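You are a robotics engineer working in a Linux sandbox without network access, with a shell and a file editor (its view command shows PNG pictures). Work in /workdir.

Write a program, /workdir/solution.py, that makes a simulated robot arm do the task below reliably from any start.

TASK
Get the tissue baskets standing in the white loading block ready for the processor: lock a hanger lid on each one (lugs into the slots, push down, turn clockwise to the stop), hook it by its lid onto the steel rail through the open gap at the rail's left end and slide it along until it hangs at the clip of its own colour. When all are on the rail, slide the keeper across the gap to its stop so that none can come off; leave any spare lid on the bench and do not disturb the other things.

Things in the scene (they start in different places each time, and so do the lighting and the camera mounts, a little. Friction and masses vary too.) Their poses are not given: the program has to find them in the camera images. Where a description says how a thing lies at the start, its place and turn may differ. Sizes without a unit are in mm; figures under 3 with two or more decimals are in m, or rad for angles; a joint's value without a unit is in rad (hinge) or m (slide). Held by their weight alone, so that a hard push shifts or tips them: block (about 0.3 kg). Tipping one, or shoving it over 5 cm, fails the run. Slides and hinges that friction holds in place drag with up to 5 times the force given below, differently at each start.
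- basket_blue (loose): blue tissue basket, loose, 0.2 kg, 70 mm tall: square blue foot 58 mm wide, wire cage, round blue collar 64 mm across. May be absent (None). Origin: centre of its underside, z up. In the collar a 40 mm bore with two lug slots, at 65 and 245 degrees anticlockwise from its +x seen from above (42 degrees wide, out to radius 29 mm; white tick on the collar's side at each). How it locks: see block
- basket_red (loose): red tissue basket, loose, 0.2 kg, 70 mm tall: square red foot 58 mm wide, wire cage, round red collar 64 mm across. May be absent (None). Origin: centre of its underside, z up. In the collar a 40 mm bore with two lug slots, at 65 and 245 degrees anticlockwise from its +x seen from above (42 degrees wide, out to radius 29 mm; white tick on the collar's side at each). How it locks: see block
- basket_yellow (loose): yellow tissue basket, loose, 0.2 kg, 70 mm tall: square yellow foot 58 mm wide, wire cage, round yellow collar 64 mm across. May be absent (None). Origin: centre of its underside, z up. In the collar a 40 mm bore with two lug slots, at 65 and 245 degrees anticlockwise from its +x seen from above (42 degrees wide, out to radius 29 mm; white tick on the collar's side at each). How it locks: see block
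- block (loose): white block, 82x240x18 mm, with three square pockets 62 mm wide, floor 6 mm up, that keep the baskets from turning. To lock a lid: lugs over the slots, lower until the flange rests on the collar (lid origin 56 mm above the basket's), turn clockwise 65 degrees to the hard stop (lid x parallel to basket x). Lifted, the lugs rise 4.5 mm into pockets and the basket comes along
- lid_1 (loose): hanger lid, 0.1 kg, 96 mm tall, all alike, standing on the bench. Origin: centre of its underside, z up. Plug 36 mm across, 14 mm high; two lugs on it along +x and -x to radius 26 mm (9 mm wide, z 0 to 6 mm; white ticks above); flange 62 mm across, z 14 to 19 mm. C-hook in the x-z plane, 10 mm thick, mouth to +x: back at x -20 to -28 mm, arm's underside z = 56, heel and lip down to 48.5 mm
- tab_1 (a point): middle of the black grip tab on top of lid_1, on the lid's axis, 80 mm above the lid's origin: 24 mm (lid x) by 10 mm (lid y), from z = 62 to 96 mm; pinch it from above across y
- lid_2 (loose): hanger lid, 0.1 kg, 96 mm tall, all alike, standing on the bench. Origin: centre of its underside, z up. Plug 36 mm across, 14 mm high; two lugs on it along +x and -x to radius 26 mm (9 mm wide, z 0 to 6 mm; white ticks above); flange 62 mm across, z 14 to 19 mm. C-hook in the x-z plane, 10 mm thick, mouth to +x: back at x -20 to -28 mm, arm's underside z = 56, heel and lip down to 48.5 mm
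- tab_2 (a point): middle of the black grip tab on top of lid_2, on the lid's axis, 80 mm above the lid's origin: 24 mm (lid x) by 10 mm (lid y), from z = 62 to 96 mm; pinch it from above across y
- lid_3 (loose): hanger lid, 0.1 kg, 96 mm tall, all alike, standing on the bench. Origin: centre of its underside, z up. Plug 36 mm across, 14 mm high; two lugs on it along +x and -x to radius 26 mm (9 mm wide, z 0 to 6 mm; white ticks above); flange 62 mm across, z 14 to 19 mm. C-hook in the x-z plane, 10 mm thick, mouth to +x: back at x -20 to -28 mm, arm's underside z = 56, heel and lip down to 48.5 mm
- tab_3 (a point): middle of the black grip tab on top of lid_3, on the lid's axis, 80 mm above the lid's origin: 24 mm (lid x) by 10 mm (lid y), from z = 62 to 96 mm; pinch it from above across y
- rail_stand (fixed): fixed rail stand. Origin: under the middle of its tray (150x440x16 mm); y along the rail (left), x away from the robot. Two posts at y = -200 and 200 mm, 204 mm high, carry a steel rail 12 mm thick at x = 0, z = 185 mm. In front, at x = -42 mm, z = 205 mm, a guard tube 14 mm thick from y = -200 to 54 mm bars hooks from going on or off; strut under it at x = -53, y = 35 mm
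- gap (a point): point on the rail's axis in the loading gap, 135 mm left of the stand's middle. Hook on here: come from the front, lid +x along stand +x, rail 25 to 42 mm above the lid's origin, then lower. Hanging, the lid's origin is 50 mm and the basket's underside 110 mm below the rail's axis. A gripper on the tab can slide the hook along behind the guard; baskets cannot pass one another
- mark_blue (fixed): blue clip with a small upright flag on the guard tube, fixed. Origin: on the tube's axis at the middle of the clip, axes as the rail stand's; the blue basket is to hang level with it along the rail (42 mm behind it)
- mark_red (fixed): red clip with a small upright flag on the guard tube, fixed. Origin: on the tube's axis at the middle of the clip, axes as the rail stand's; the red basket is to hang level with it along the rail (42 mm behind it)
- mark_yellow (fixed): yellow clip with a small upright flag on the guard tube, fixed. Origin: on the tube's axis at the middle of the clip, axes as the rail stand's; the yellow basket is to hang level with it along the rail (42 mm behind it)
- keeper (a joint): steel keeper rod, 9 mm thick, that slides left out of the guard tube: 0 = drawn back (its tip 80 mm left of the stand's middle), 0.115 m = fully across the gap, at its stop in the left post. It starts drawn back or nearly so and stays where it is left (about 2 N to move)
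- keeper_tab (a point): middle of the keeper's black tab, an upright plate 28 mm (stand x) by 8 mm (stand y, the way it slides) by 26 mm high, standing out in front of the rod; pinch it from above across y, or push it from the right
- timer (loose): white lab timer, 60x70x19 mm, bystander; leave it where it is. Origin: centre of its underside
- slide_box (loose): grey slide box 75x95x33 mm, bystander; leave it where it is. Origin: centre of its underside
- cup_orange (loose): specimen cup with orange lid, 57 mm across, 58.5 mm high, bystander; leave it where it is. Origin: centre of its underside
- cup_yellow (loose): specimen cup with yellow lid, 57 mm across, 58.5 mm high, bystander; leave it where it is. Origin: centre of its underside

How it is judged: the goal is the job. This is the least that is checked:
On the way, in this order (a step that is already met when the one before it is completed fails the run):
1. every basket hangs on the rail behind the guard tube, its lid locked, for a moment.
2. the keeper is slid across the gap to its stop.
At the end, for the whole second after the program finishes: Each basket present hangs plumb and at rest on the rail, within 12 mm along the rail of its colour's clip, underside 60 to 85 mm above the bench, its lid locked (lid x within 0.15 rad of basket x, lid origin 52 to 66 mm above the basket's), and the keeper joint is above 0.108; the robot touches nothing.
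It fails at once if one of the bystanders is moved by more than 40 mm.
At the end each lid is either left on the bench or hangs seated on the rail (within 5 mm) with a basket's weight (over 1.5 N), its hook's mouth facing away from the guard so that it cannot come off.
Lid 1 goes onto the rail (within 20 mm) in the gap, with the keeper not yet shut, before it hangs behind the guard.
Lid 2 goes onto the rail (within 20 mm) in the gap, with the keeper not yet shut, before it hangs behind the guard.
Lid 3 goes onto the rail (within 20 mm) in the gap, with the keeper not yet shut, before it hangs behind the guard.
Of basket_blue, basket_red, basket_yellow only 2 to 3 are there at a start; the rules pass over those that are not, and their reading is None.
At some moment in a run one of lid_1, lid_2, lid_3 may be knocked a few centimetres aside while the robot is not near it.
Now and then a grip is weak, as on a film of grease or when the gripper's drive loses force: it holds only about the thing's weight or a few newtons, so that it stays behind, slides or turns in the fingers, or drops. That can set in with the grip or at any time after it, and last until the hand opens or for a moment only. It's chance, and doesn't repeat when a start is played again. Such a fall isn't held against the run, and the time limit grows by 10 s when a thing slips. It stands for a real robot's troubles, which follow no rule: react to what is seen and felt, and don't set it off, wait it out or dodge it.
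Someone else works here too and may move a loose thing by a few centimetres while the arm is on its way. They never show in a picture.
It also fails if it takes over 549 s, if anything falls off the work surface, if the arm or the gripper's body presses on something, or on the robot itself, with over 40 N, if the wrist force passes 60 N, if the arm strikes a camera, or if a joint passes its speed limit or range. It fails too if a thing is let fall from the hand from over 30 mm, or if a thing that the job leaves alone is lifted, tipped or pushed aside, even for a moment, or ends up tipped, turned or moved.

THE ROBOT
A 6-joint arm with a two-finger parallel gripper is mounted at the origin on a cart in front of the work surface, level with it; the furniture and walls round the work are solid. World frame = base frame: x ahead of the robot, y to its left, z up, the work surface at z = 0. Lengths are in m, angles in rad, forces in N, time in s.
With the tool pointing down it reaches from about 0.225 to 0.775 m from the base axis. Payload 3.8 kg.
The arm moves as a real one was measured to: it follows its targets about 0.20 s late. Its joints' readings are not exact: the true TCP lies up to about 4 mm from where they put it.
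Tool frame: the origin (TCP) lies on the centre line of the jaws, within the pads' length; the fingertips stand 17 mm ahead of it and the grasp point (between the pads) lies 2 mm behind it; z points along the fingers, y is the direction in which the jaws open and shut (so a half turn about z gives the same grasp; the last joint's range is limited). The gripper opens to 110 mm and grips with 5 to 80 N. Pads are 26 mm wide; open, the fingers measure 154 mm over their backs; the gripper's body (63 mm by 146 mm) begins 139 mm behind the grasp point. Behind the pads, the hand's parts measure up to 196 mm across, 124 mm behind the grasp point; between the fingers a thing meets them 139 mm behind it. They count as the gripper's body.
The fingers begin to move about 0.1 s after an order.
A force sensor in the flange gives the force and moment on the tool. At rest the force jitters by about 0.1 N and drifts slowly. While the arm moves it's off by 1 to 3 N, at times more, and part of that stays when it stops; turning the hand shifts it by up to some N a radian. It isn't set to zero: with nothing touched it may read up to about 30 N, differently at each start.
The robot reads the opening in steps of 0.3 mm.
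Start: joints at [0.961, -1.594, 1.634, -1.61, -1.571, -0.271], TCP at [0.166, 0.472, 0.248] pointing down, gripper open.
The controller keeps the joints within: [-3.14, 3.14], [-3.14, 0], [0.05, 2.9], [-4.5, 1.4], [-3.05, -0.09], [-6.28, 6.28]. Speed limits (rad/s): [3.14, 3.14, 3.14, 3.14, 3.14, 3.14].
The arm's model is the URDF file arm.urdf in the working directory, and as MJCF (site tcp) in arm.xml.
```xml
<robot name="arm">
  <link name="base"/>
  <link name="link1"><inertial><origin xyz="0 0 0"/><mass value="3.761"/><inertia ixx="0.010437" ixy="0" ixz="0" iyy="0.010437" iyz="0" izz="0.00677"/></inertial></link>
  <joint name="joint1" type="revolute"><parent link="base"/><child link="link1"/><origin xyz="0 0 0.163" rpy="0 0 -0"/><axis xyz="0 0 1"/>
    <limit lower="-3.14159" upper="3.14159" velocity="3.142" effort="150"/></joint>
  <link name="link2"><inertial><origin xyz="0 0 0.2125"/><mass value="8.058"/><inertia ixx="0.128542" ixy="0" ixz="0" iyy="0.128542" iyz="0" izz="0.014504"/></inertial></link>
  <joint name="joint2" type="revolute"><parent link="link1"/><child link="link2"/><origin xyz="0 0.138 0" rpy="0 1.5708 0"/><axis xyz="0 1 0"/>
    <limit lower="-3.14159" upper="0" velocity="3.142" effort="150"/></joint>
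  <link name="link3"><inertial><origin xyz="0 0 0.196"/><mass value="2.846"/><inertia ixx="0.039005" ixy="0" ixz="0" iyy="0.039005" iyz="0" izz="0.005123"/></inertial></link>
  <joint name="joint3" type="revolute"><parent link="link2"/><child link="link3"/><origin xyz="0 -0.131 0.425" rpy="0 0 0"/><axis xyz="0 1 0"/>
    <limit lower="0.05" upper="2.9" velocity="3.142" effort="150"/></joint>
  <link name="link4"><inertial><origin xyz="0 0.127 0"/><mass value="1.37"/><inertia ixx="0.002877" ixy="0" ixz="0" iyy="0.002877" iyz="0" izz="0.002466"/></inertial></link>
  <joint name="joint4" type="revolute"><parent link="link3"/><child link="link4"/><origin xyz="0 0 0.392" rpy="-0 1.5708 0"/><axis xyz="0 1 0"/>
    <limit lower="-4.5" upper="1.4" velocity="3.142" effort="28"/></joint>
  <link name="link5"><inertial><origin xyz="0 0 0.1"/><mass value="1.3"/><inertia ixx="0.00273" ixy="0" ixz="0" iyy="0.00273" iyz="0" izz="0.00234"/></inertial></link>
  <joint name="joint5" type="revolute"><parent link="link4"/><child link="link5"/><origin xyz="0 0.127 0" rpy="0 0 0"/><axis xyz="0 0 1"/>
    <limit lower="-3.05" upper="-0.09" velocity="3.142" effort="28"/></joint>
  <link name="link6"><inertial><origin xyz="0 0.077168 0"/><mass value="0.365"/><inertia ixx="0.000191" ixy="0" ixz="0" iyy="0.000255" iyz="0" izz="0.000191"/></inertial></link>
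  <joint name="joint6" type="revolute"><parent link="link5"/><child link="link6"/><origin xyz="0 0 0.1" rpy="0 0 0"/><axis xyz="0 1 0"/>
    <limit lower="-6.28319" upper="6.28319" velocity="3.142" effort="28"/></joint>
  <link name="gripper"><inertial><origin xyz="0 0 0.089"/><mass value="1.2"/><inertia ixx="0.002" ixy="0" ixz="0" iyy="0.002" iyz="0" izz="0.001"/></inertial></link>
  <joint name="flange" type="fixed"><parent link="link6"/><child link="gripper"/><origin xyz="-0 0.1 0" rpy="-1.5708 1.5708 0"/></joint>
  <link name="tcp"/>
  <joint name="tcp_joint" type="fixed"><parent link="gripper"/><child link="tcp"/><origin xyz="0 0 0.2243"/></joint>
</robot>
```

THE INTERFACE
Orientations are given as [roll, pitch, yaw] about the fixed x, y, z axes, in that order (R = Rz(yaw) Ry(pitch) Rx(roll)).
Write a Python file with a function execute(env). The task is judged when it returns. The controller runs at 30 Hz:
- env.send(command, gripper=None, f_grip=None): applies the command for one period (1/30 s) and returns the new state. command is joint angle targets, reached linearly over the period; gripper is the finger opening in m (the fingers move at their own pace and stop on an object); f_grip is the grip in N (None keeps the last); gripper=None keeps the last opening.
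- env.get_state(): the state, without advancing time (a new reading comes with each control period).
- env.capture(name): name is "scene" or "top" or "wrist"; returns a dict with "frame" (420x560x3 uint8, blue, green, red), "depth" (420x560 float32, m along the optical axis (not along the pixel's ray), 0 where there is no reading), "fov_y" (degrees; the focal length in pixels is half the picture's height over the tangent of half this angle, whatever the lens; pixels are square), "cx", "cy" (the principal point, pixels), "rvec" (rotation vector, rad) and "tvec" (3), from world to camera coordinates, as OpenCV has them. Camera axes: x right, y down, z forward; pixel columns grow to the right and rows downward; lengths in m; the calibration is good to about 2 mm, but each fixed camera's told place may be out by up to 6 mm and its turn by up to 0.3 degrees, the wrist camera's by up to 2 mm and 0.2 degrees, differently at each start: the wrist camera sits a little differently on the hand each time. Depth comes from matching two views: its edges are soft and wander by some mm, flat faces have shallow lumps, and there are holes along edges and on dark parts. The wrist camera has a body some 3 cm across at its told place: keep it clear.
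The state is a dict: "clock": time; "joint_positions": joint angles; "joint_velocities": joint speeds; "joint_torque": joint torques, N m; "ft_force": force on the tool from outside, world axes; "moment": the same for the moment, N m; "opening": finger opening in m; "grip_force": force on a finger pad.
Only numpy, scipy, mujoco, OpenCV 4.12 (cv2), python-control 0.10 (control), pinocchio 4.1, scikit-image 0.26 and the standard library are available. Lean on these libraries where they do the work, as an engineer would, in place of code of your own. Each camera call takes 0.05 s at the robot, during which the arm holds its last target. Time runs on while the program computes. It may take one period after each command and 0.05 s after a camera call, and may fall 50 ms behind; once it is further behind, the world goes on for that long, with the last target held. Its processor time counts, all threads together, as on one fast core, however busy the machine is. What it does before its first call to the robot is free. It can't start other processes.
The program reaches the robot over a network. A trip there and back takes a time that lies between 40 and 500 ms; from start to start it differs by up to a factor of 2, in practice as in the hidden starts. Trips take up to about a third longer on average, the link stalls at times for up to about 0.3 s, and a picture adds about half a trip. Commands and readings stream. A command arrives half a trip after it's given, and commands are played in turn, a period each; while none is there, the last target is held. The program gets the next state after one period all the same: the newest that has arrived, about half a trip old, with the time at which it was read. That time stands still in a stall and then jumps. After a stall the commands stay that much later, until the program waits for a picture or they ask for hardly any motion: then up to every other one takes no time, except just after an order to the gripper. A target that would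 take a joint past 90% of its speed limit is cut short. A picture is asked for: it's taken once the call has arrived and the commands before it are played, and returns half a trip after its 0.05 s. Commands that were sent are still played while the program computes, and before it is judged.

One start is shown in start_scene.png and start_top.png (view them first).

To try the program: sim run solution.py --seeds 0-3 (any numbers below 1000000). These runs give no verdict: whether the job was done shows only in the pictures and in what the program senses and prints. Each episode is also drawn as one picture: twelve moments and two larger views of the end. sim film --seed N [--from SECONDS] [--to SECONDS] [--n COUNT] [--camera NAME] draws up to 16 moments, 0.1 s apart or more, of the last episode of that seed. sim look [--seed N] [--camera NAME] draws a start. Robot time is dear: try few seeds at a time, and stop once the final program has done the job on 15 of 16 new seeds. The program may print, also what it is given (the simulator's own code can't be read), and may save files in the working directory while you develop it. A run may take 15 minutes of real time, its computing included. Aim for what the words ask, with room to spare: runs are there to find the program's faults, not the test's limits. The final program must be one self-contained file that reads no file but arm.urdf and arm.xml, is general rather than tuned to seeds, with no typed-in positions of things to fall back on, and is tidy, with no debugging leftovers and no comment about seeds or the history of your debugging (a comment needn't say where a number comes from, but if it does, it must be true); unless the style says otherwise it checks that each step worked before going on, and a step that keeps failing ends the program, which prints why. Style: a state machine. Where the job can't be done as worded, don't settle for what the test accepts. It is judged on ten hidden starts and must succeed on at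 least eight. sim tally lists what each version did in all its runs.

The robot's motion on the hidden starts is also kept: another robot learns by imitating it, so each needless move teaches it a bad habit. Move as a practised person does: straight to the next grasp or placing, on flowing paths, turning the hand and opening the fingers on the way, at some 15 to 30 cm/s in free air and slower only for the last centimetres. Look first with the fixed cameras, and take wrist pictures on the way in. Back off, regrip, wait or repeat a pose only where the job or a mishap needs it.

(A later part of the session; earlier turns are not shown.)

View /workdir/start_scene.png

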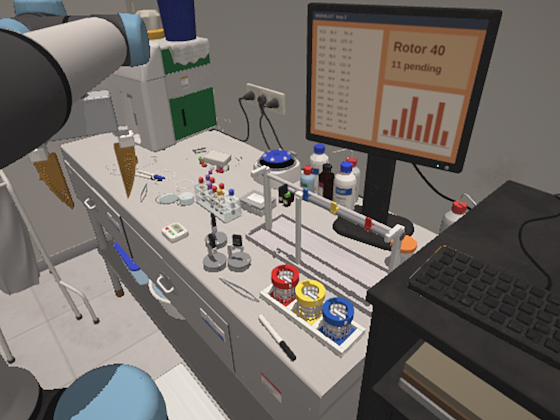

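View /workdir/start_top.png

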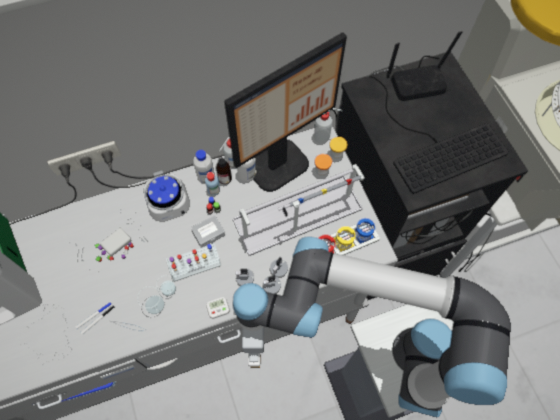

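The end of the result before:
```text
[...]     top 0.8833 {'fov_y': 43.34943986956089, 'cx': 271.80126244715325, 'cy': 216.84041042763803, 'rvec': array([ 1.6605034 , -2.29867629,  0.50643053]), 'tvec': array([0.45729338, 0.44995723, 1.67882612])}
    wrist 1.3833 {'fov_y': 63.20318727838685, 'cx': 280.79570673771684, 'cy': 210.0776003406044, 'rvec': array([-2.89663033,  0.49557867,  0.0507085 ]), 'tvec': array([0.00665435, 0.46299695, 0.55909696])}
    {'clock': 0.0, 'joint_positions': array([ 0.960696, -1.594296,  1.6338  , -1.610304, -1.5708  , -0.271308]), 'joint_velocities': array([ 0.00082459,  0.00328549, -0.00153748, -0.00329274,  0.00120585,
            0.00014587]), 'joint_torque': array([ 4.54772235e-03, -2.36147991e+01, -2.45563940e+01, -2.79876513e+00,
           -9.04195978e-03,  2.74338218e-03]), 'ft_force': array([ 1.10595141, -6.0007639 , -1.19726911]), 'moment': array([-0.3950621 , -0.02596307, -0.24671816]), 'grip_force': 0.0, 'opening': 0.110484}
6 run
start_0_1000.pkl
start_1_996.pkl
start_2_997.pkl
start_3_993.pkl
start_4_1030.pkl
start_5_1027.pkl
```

```bash
cd /workdir; cat > dev/u.py <<'E'
import pickle,glob,numpy as np,cv2
from scipy.spatial.transform import Rotation as Rot
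def load(p): return pickle.load(open(p,'rb'))
def cloud(c):
    d=c['depth'];h,w=d.shape;f=h/2/np.tan(np.radians(c['fov_y'])/2)
    u,v=np.meshgrid(np.arange(w),np.arange(h))
    P=np.stack([(u-c['cx'])/f*d,(v-c['cy'])/f*d,d],-1)
    R=cv2.Rodrigues(np.array(c['rvec']))[0]
    return (P-c['tvec'])@R, d>0
def campos(c):
    R=cv2.Rodrigues(np.array(c['rvec']))[0]; return -R.T@c['tvec'],R
def ortho(c,x0=0.1,x1=0.8,y0=-0.3,y1=0.7,res=0.001,zmax=0.3,r=1):
    P,ok=cloud(c);ok&=(P[...,2]<zmax)&(P[...,2]>-0.03);p=P[ok];col=c['frame'][ok]
    o=np.argsort(p[:,2]);p=p[o];col=col[o]
    H=int((x1-x0)/res);W=int((y1-y0)/res)
    im=np.zeros((H,W,3),np.uint8);z=np.zeros((H,W,3),np.uint8)
    zc=cv2.applyColorMap(np.clip((p[:,2]+0.01)/0.25*255,0,255).astype(np.uint8)[:,None],cv2.COLORMAP_TURBO)[:,0]
    i=((x1-p[:,0])/res).astype(int);j=((y1-p[:,1])/res).astype(int)
    for a,b,k,kz in zip(i,j,col,zc):
        if 0<=a<H and 0<=b<W:
            im[max(a-r,0):a+r+1,max(b-r,0):b+r+1]=k;z[max(a-r,0):a+r+1,max(b-r,0):b+r+1]=kz
    return im,z
E
cd dev; python -c "
from u import *
fs=sorted(glob.glob('../data/start*'))
d=load(fs[0])
for n in ('scene','top','wrist'): print(n,campos(d[n]))
a=np.hstack(ortho(d['scene']));b=np.hstack(ortho(d['top']))
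cv2.imwrite('../pics/o.png',np.vstack([a,b]))
ims=[cv2.resize(load(f)['scene']['frame'][150:380,150:430],None,fx=2.4,fy=2.4,interpolation=cv2.INTER_CUBIC) for f in fs]
cv2.imwrite('../pics/s.png',np.vstack([np.hstack(ims[:3]),np.hstack(ims[3:])]))
ims=[cv2.resize(load(f)['top']['frame'][140:330,190:400],None,fx=3.2,fy=3.2,interpolation=cv2.INTER_CUBIC) for f in fs]
cv2.imwrite('../pics/t.png',np.vstack([np.hstack(ims[:3]),np.hstack(ims[3:])]))
"
```

View /workdir/pics/o.png

View /workdir/pics/s.png

View /workdir/pics/t.png

```text
scene (array([-0.03389943, -0.35067594,  0.68052624]), array([[ 0.74394882, -0.66822934,  0.00311484],
       [-0.35594613, -0.40021603, -0.84446994],
       [ 0.5655462 ,  0.6271337 , -0.53559389]]))
top (array([-0.1410206 ,  0.51311044,  1.71630567]), array([[-0.31984885, -0.94736187, -0.01421942],
       [-0.86044875,  0.29672252, -0.41422662],
       [ 0.39664173, -0.12025483, -0.9100627 ]]))
wrist (array([0.18219528, 0.53726111, 0.45294154]), array([[ 9.43130935e-01, -3.32421391e-01,  2.41699037e-04],
       [-3.25483810e-01, -9.23299684e-01,  2.03906802e-01],
       [-6.75598221e-02, -1.92389482e-01, -9.78990275e-01]]))
```

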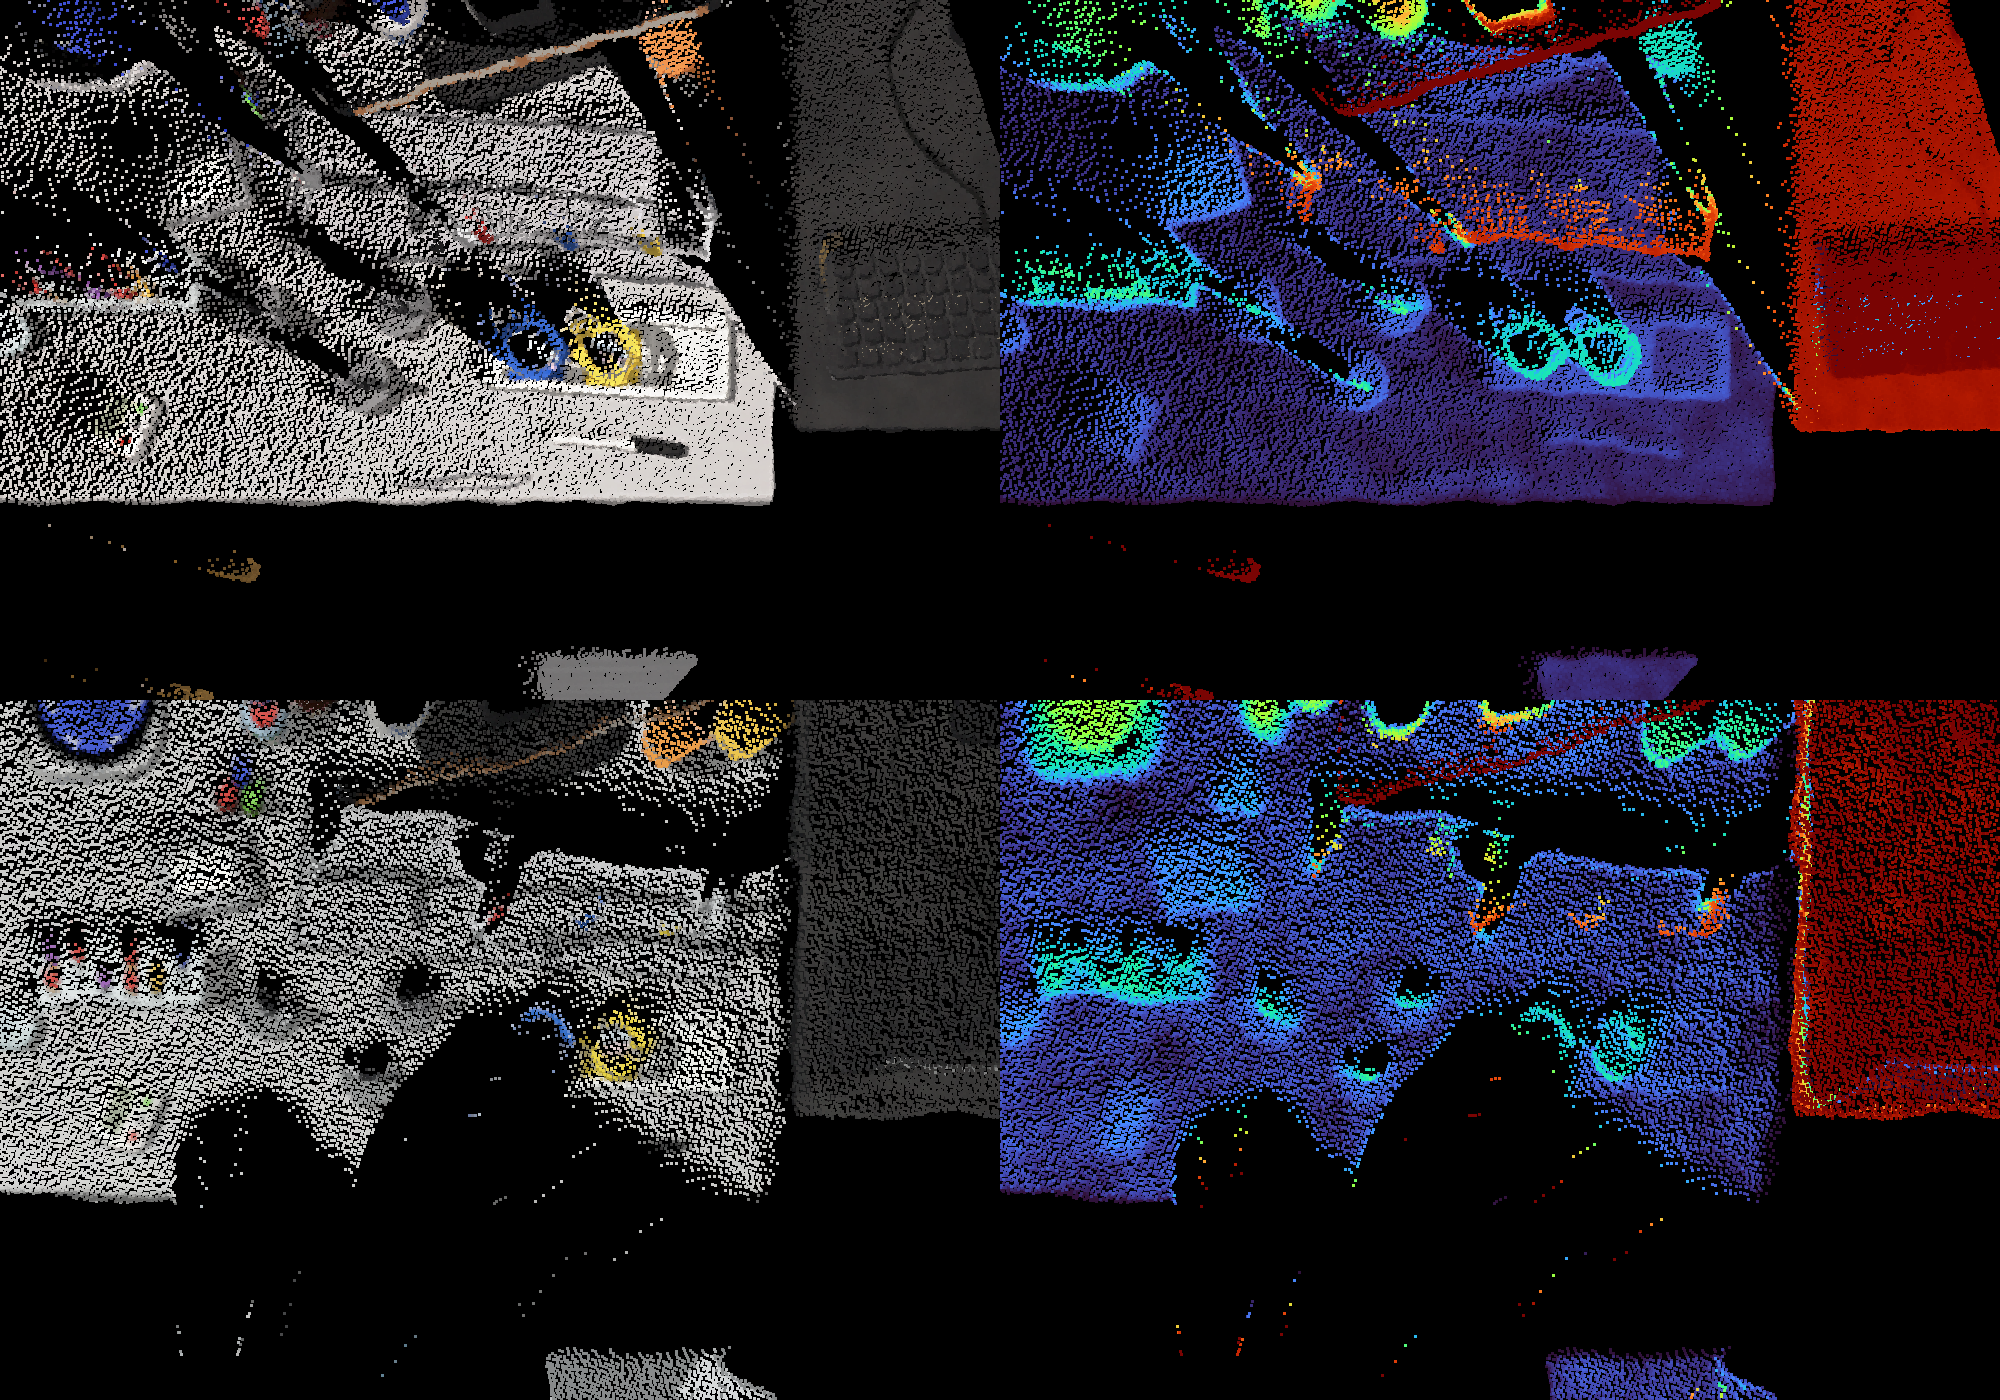

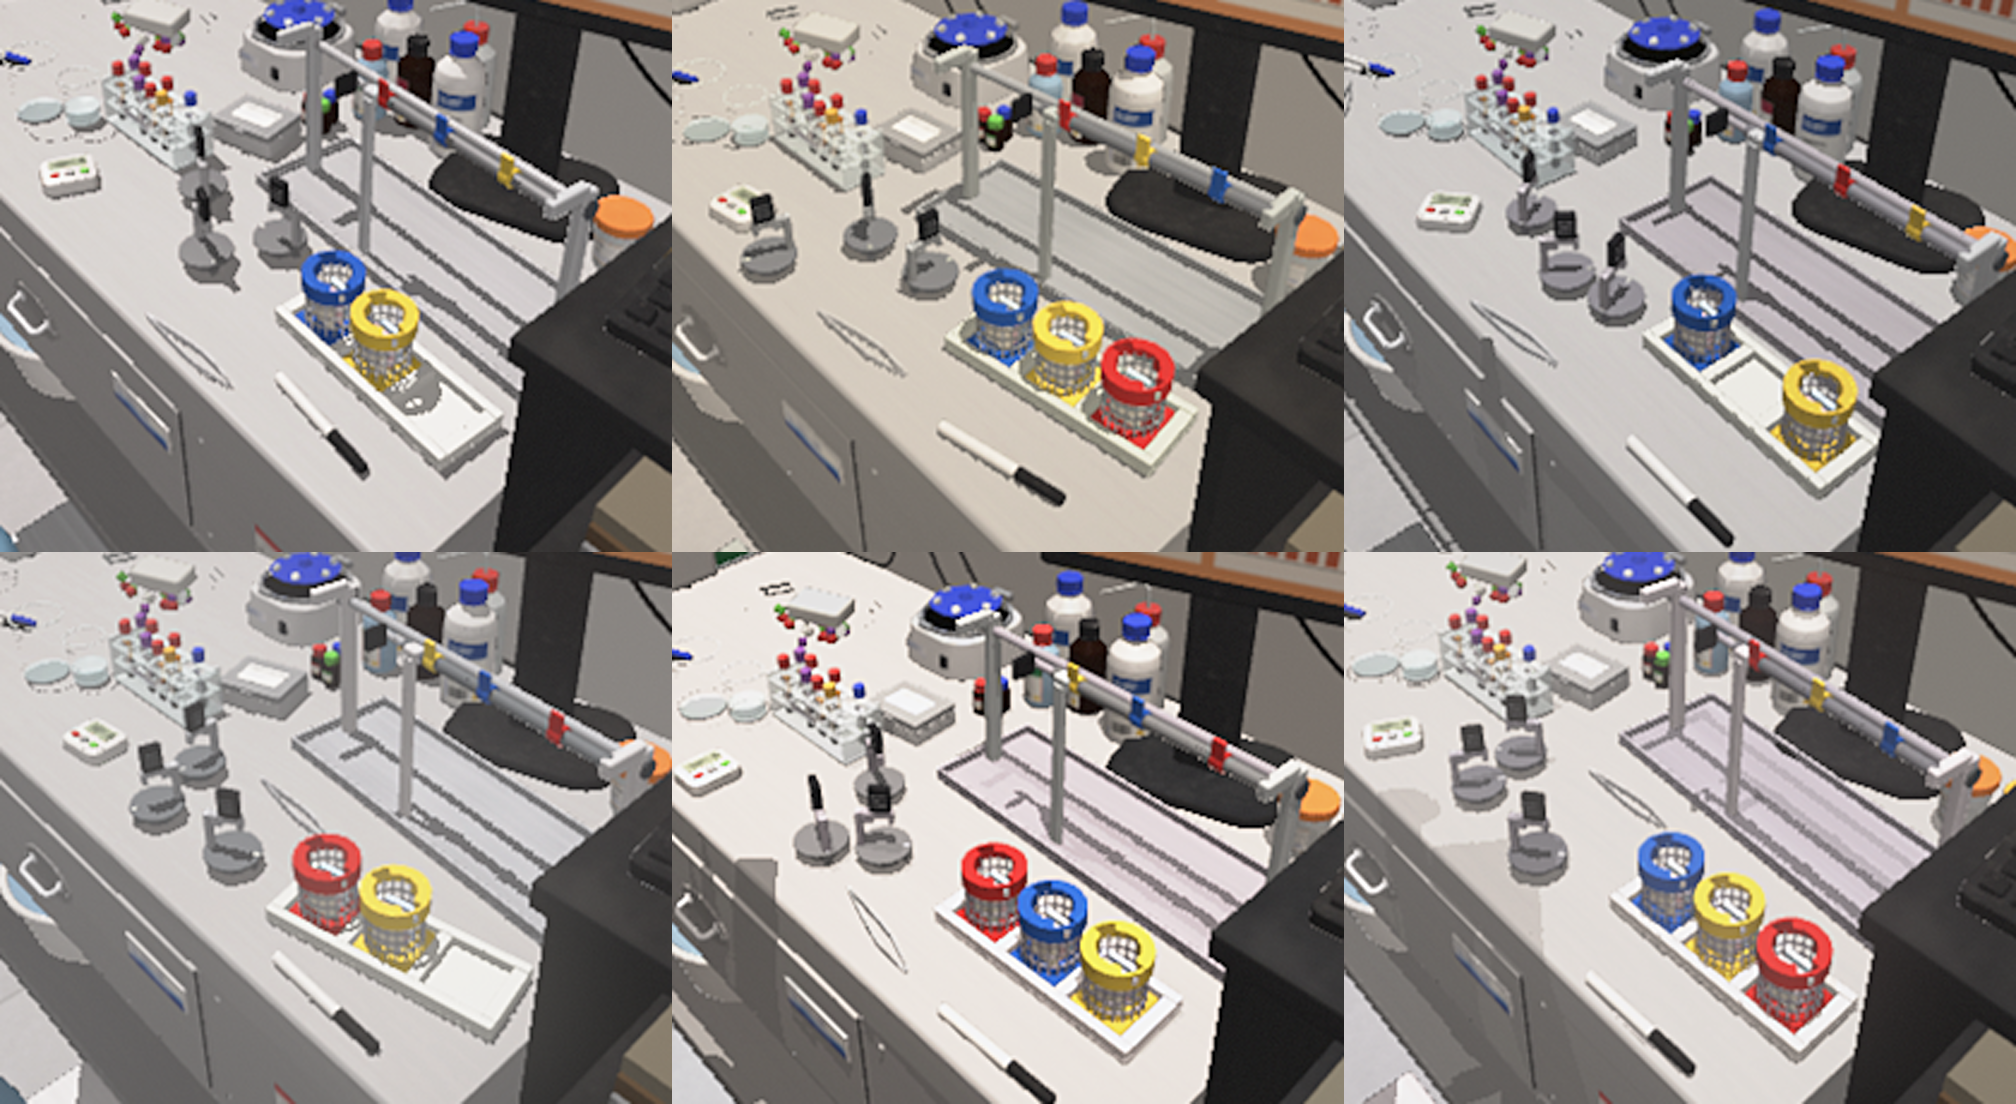

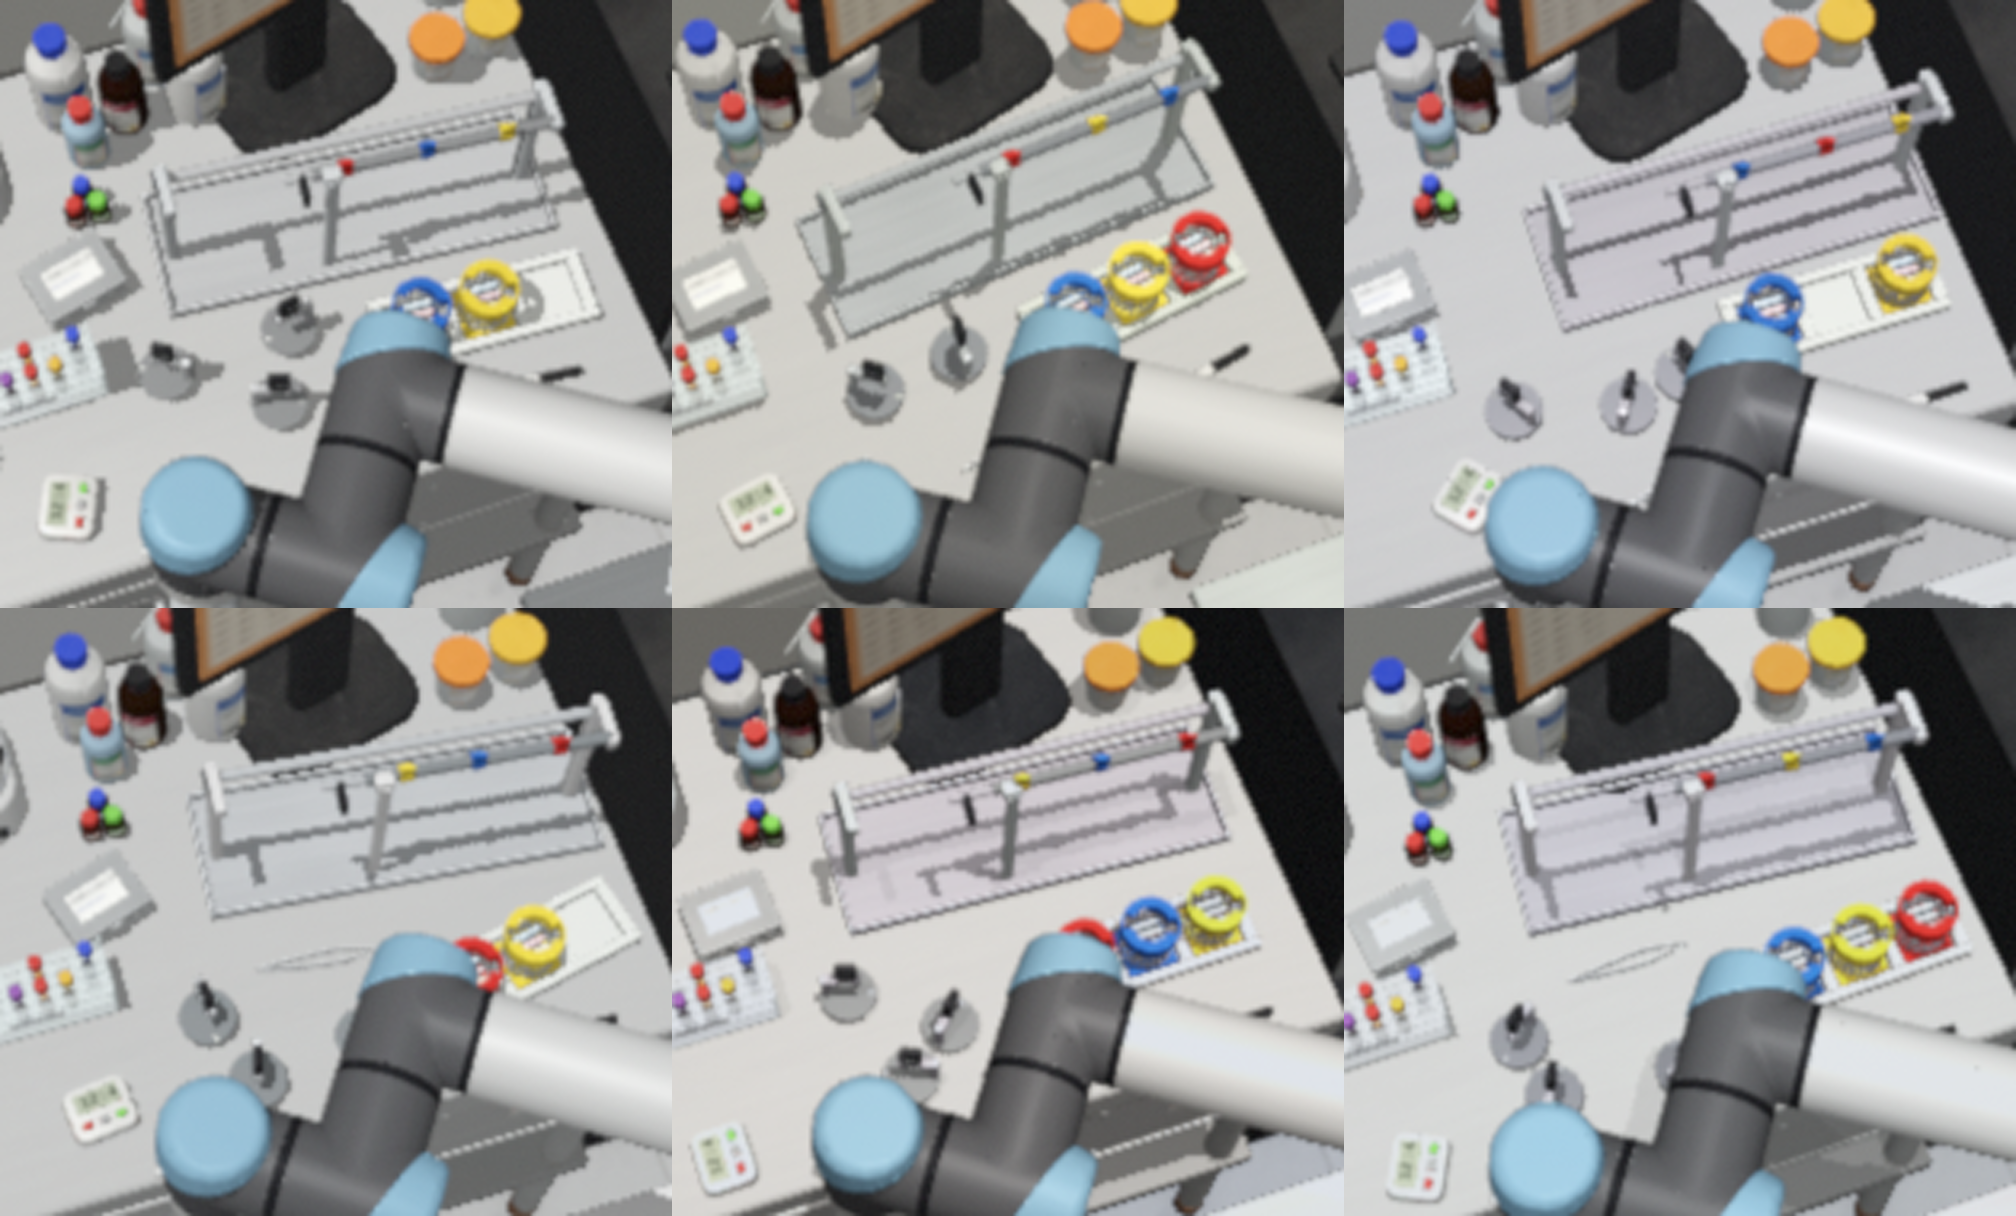

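```bash
cd /workdir/dev; python -c "
from u import *
import mujoco
np.set_printoptions(precision=4,suppress=True)
m=mujoco.MjModel.from_xml_path('../arm.xml');dd=mujoco.MjData(m)
fs=sorted(glob.glob('../data/start*'))
d=load(fs[0]);dd.qpos[:]=d['state']['joint_positions'];mujoco.mj_forward(m,dd)
p=dd.site_xpos[0];R=dd.site_xmat[0].reshape(3,3);print(p,R)
c,Rc=campos(d['wrist']);print(R.T@(c-p),R.T@Rc.T)
for f in fs:
  d=load(f)
  for n in ('scene','top'):
    P,ok=cloud(d[n])
    k=ok&(P[...,2]>0.2)&(P[...,0]>0.6)&(P[...,0]<0.8)&(P[...,1]>0.25)&(P[...,1]<0.4)&(P[...,2]>0.26)&(P[...,2]<0.8)
    q=P[k]; print(n,[ (z,np.percentile(q[abs(q[:,2]-z)<0.03,0],3).round(3)) for z in (0.3,0.4,0.5,0.6) if (abs(q[:,2]-z)<0.03).sum()>5],end=' ')
    k=ok&(abs(P[...,2])<0.015)&(P[...,0]>0.33)&(P[...,0]<0.6)&(P[...,1]>-0.05)&(P[...,1]<0.6);print('table',np.median(P[k][:,2]))
d=load(fs[0]);w=d['wrist']
dep=cv2.applyColorMap(np.clip(w['depth']/0.5*255,0,255).astype(np.uint8),cv2.COLORMAP_TURBO)
cv2.imwrite('../pics/w.png',cv2.resize(np.hstack([w['frame'],dep]),None,fx=1.7,fy=1.7))
"
```

View /workdir/pics/w.png

```text
[0.1662 0.4716 0.2481] [[-0.3324 -0.9432 -0.    ]
 [-0.9432  0.3324 -0.    ]
 [ 0.      0.     -1.    ]]
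[-0.0673  0.0067 -0.2048] [[ 0.0001  0.979   0.2039]
 [-1.      0.0001 -0.0002]
 [-0.0002 -0.2039  0.979 ]]
scene [(0.3, np.float64(0.686)), (0.4, np.float64(0.688)), (0.5, np.float64(0.687)), (0.6, np.float64(0.689))] table -7.459843610711284e-05
top [(0.3, np.float64(0.696)), (0.4, np.float64(0.689)), (0.5, np.float64(0.692)), (0.6, np.float64(0.694))] table 0.008188241038955305
scene [(0.3, np.float64(0.695)), (0.4, np.float64(0.694)), (0.5, np.float64(0.695)), (0.6, np.float64(0.694))] table -0.0006895502800314472
top [(0.3, np.float64(0.68)), (0.4, np.float64(0.675)), (0.5, np.float64(0.681)), (0.6, np.float64(0.681))] table 0.008821283906342164
scene [(0.3, np.float64(0.691)), (0.4, np.float64(0.69)), (0.5, np.float64(0.691)), (0.6, np.float64(0.689))] table -0.0012379264594964165
top [(0.3, np.float64(0.69)), (0.4, np.float64(0.694)), (0.5, np.float64(0.692)), (0.6, np.float64(0.694))] table 0.004511504317389346
scene [(0.3, np.float64(0.689)), (0.4, np.float64(0.69)), (0.5, np.float64(0.69)), (0.6, np.float64(0.691))] table 0.00759179199904227
top [(0.3, np.float64(0.693)), (0.4, np.float64(0.687)), (0.5, np.float64(0.689)), (0.6, np.float64(0.688))] table 0.0066171281557209655
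scene [(0.3, np.float64(0.689)), (0.4, np.float64(0.688)), (0.5, np.float64(0.688)), (0.6, np.float64(0.691))] table 0.0032565391618270246
top [(0.3, np.float64(0.687)), (0.4, np.float64(0.68)), (0.5, np.float64(0.684)), (0.6, np.float64(0.688))] table 0.004513002998414204
scene [(0.3, np.float64(0.683)), (0.4, np.float64(0.683)), (0.5, np.float64(0.684)), (0.6, np.float64(0.685))] table 0.004764502787887159
top [(0.3, np.float64(0.682)), (0.4, np.float64(0.682)), (0.5, np.float64(0.68)), (0.6, np.float64(0.684))] table -0.002541612068176961
```

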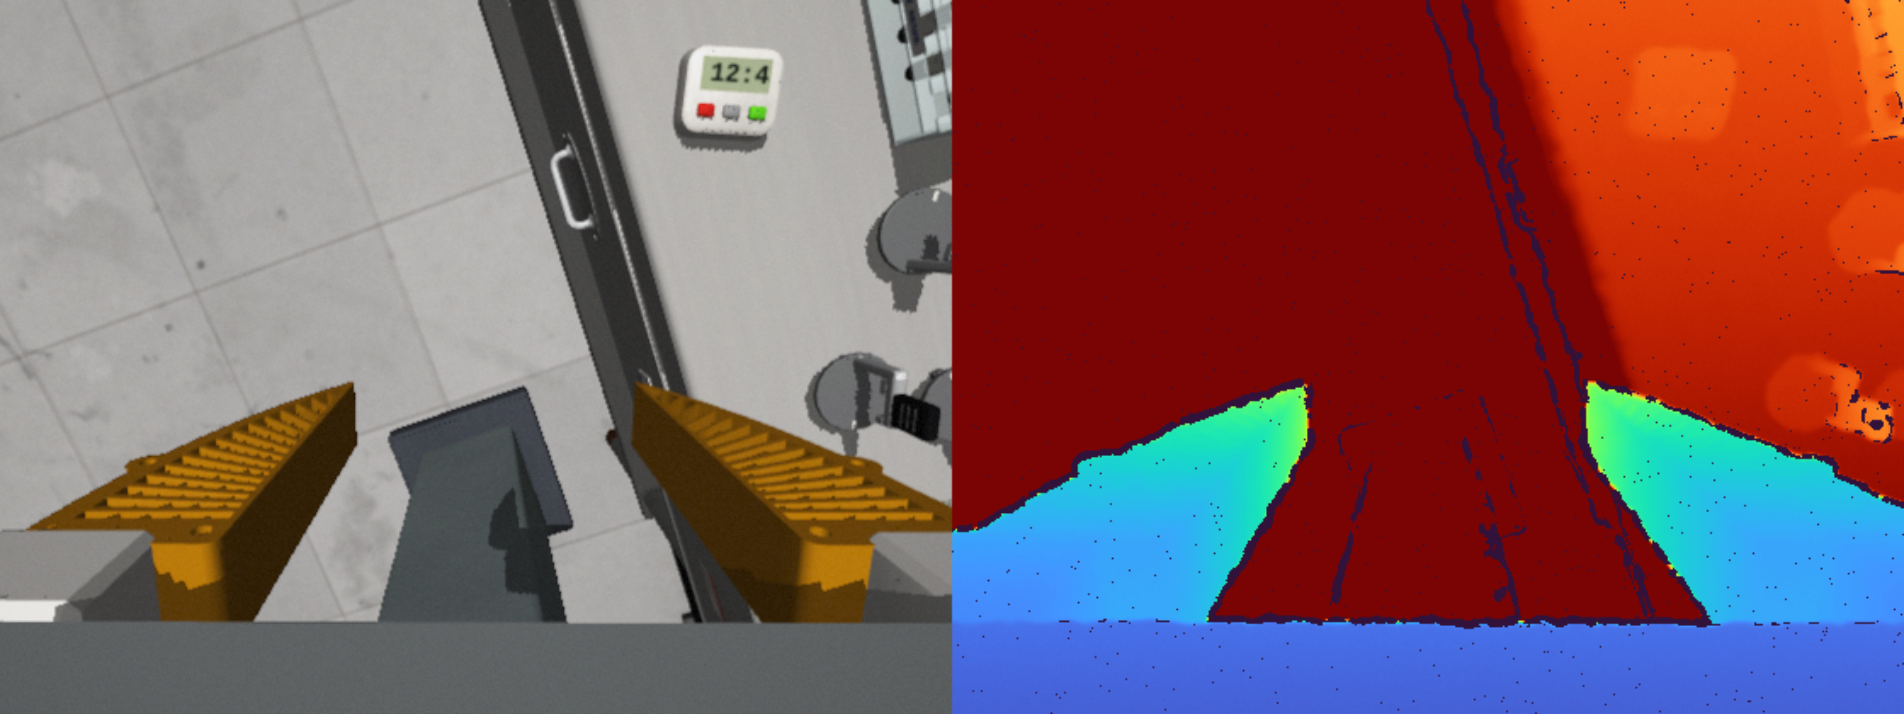

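```bash
cd /workdir; cat > dev/survey.py <<'E'
import pickle, os, numpy as np, mujoco
from scipy.spatial.transform import Rotation as Rot
m=mujoco.MjModel.from_xml_path('arm.xml');d=mujoco.MjData(m)
def fk(q):
    d.qpos[:]=q;mujoco.mj_kinematics(m,d);mujoco.mj_comPos(m,d);return d.site_xpos[0].copy(),d.site_xmat[0].reshape(3,3).copy()
def ik(p,q):
    c,s=np.cos(p[3]),np.sin(p[3]);Rt=np.array([[c,s,0],[s,-c,0],[0,0,-1.]]);q=q.copy();J=np.zeros((6,6))
    for _ in range(6):
        x,R=fk(q);e=np.r_[p[:3]-x,Rot.from_matrix(Rt@R.T).as_rotvec()]
        if abs(e).max()<1e-6:break
        mujoco.mj_jacSite(m,d,J[:3],J[3:],0);q+=np.linalg.solve(J,e)
    return q
def execute(env):
    out={'caps':[],'log':[]}
    s=env.get_state();q=s['joint_positions'].copy();x,R=fk(q);P=np.r_[x,np.arctan2(R[1,0],R[0,0])]
    out['scene']=env.capture('scene');out['top']=env.capture('top');out['caps'].append(env.capture('wrist'))
    def go(T,g=None):
        nonlocal P,q
        T=np.array(T,float);L=max(np.linalg.norm((T-P)[:3]),abs(T[3]-P[3])*.15);n=int(L/0.18*30)+8
        for i in range(1,n+1):
            t=i/n;p=P+(T-P)*(t**3*(10-15*t+6*t*t));q=ik(p,q);s=env.send(q,g);out['log'].append((p,s))
        P=T
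    def wait(n):
        for i in range(n): out['log'].append((P,env.send(q)))
    def cap(): out['caps'].append(env.capture('wrist'))
    go([.44,.36,.26,-1.0]);cap();wait(15);cap()
    go([.45,.34,.16,0],.04);cap();wait(15);cap()
    go([.43,.34,.16,1.6]);cap()
    go([.45,.15,.18,1.13],.01);cap();wait(15);cap()
    go([.45,.07,.18,1.13]);cap()
    go([.48,.2,.29,0]);cap()
    go([.54,.31,.28,0],.04);cap()
    go([.58,.2,.30,0]);cap()
    out['scene2']=env.capture('scene');out['top2']=env.capture('top')
    k=len([f for f in os.listdir('data') if f.startswith('surv')])
    pickle.dump(out,open('data/surv_%d_%d.pkl'%(k,os.getpid()),'wb'))
E
sim run dev/survey.py --seeds 0-2; ls data pics; cd dev; python -c "
from u import *
d=load(sorted(glob.glob('../data/surv*'))[0])
c=[k['frame'] for k in d['caps']]
cv2.imwrite('../pics/w.png',np.vstack([np.hstack([c[i] for i in r]) for r in ((1,3,5),(6,8,9),(10,11,7))]))
c=[cv2.applyColorMap(np.clip((cloud(k)[0][...,2]+0.01)/0.25*255,0,255).astype(np.uint8),cv2.COLORMAP_TURBO)*(k['depth']>0)[...,None] for k in d['caps']]
cv2.imwrite('../pics/w2.png',np.vstack([np.hstack([c[i] for i in r]) for r in ((1,3,5),(6,8,9),(10,11,7))]))
"
```

View /workdir/pics/w.png

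View /workdir/pics/w2.png

```text
seed 0: ran (26.47 s)
  peaks (forces smoothed over 0.04 s; joint_speed as a share of its limit): {'wrist_N': 1.58, 'joint_speed': 0.65}
seed 1: ran (21.66 s)
  peaks (forces smoothed over 0.04 s; joint_speed as a share of its limit): {'wrist_N': 1.05, 'joint_speed': 0.65}
seed 2: ran (22.24 s)
  peaks (forces smoothed over 0.04 s; joint_speed as a share of its limit): {'wrist_N': 1.17, 'joint_speed': 0.63}; upsets: ['lid_1 was moved 19 mm at 6.3 s']
seed 0 drawn, picture: /workdir/pics/film_9_0.png
seed 1 drawn, picture: /workdir/pics/film_9_1.png
seed 2 drawn, picture: /workdir/pics/film_9_2.png
3 run
data:
start_0_1000.pkl
start_1_996.pkl
start_2_997.pkl
start_3_993.pkl
start_4_1030.pkl
start_5_1027.pkl
surv_0_1127.pkl
surv_1_1125.pkl
surv_2_1130.pkl

pics:
film_9_0.png
film_9_1.png
film_9_2.png
look_1.png
look_2.png
o.png
s.png
t.png
w.png
```

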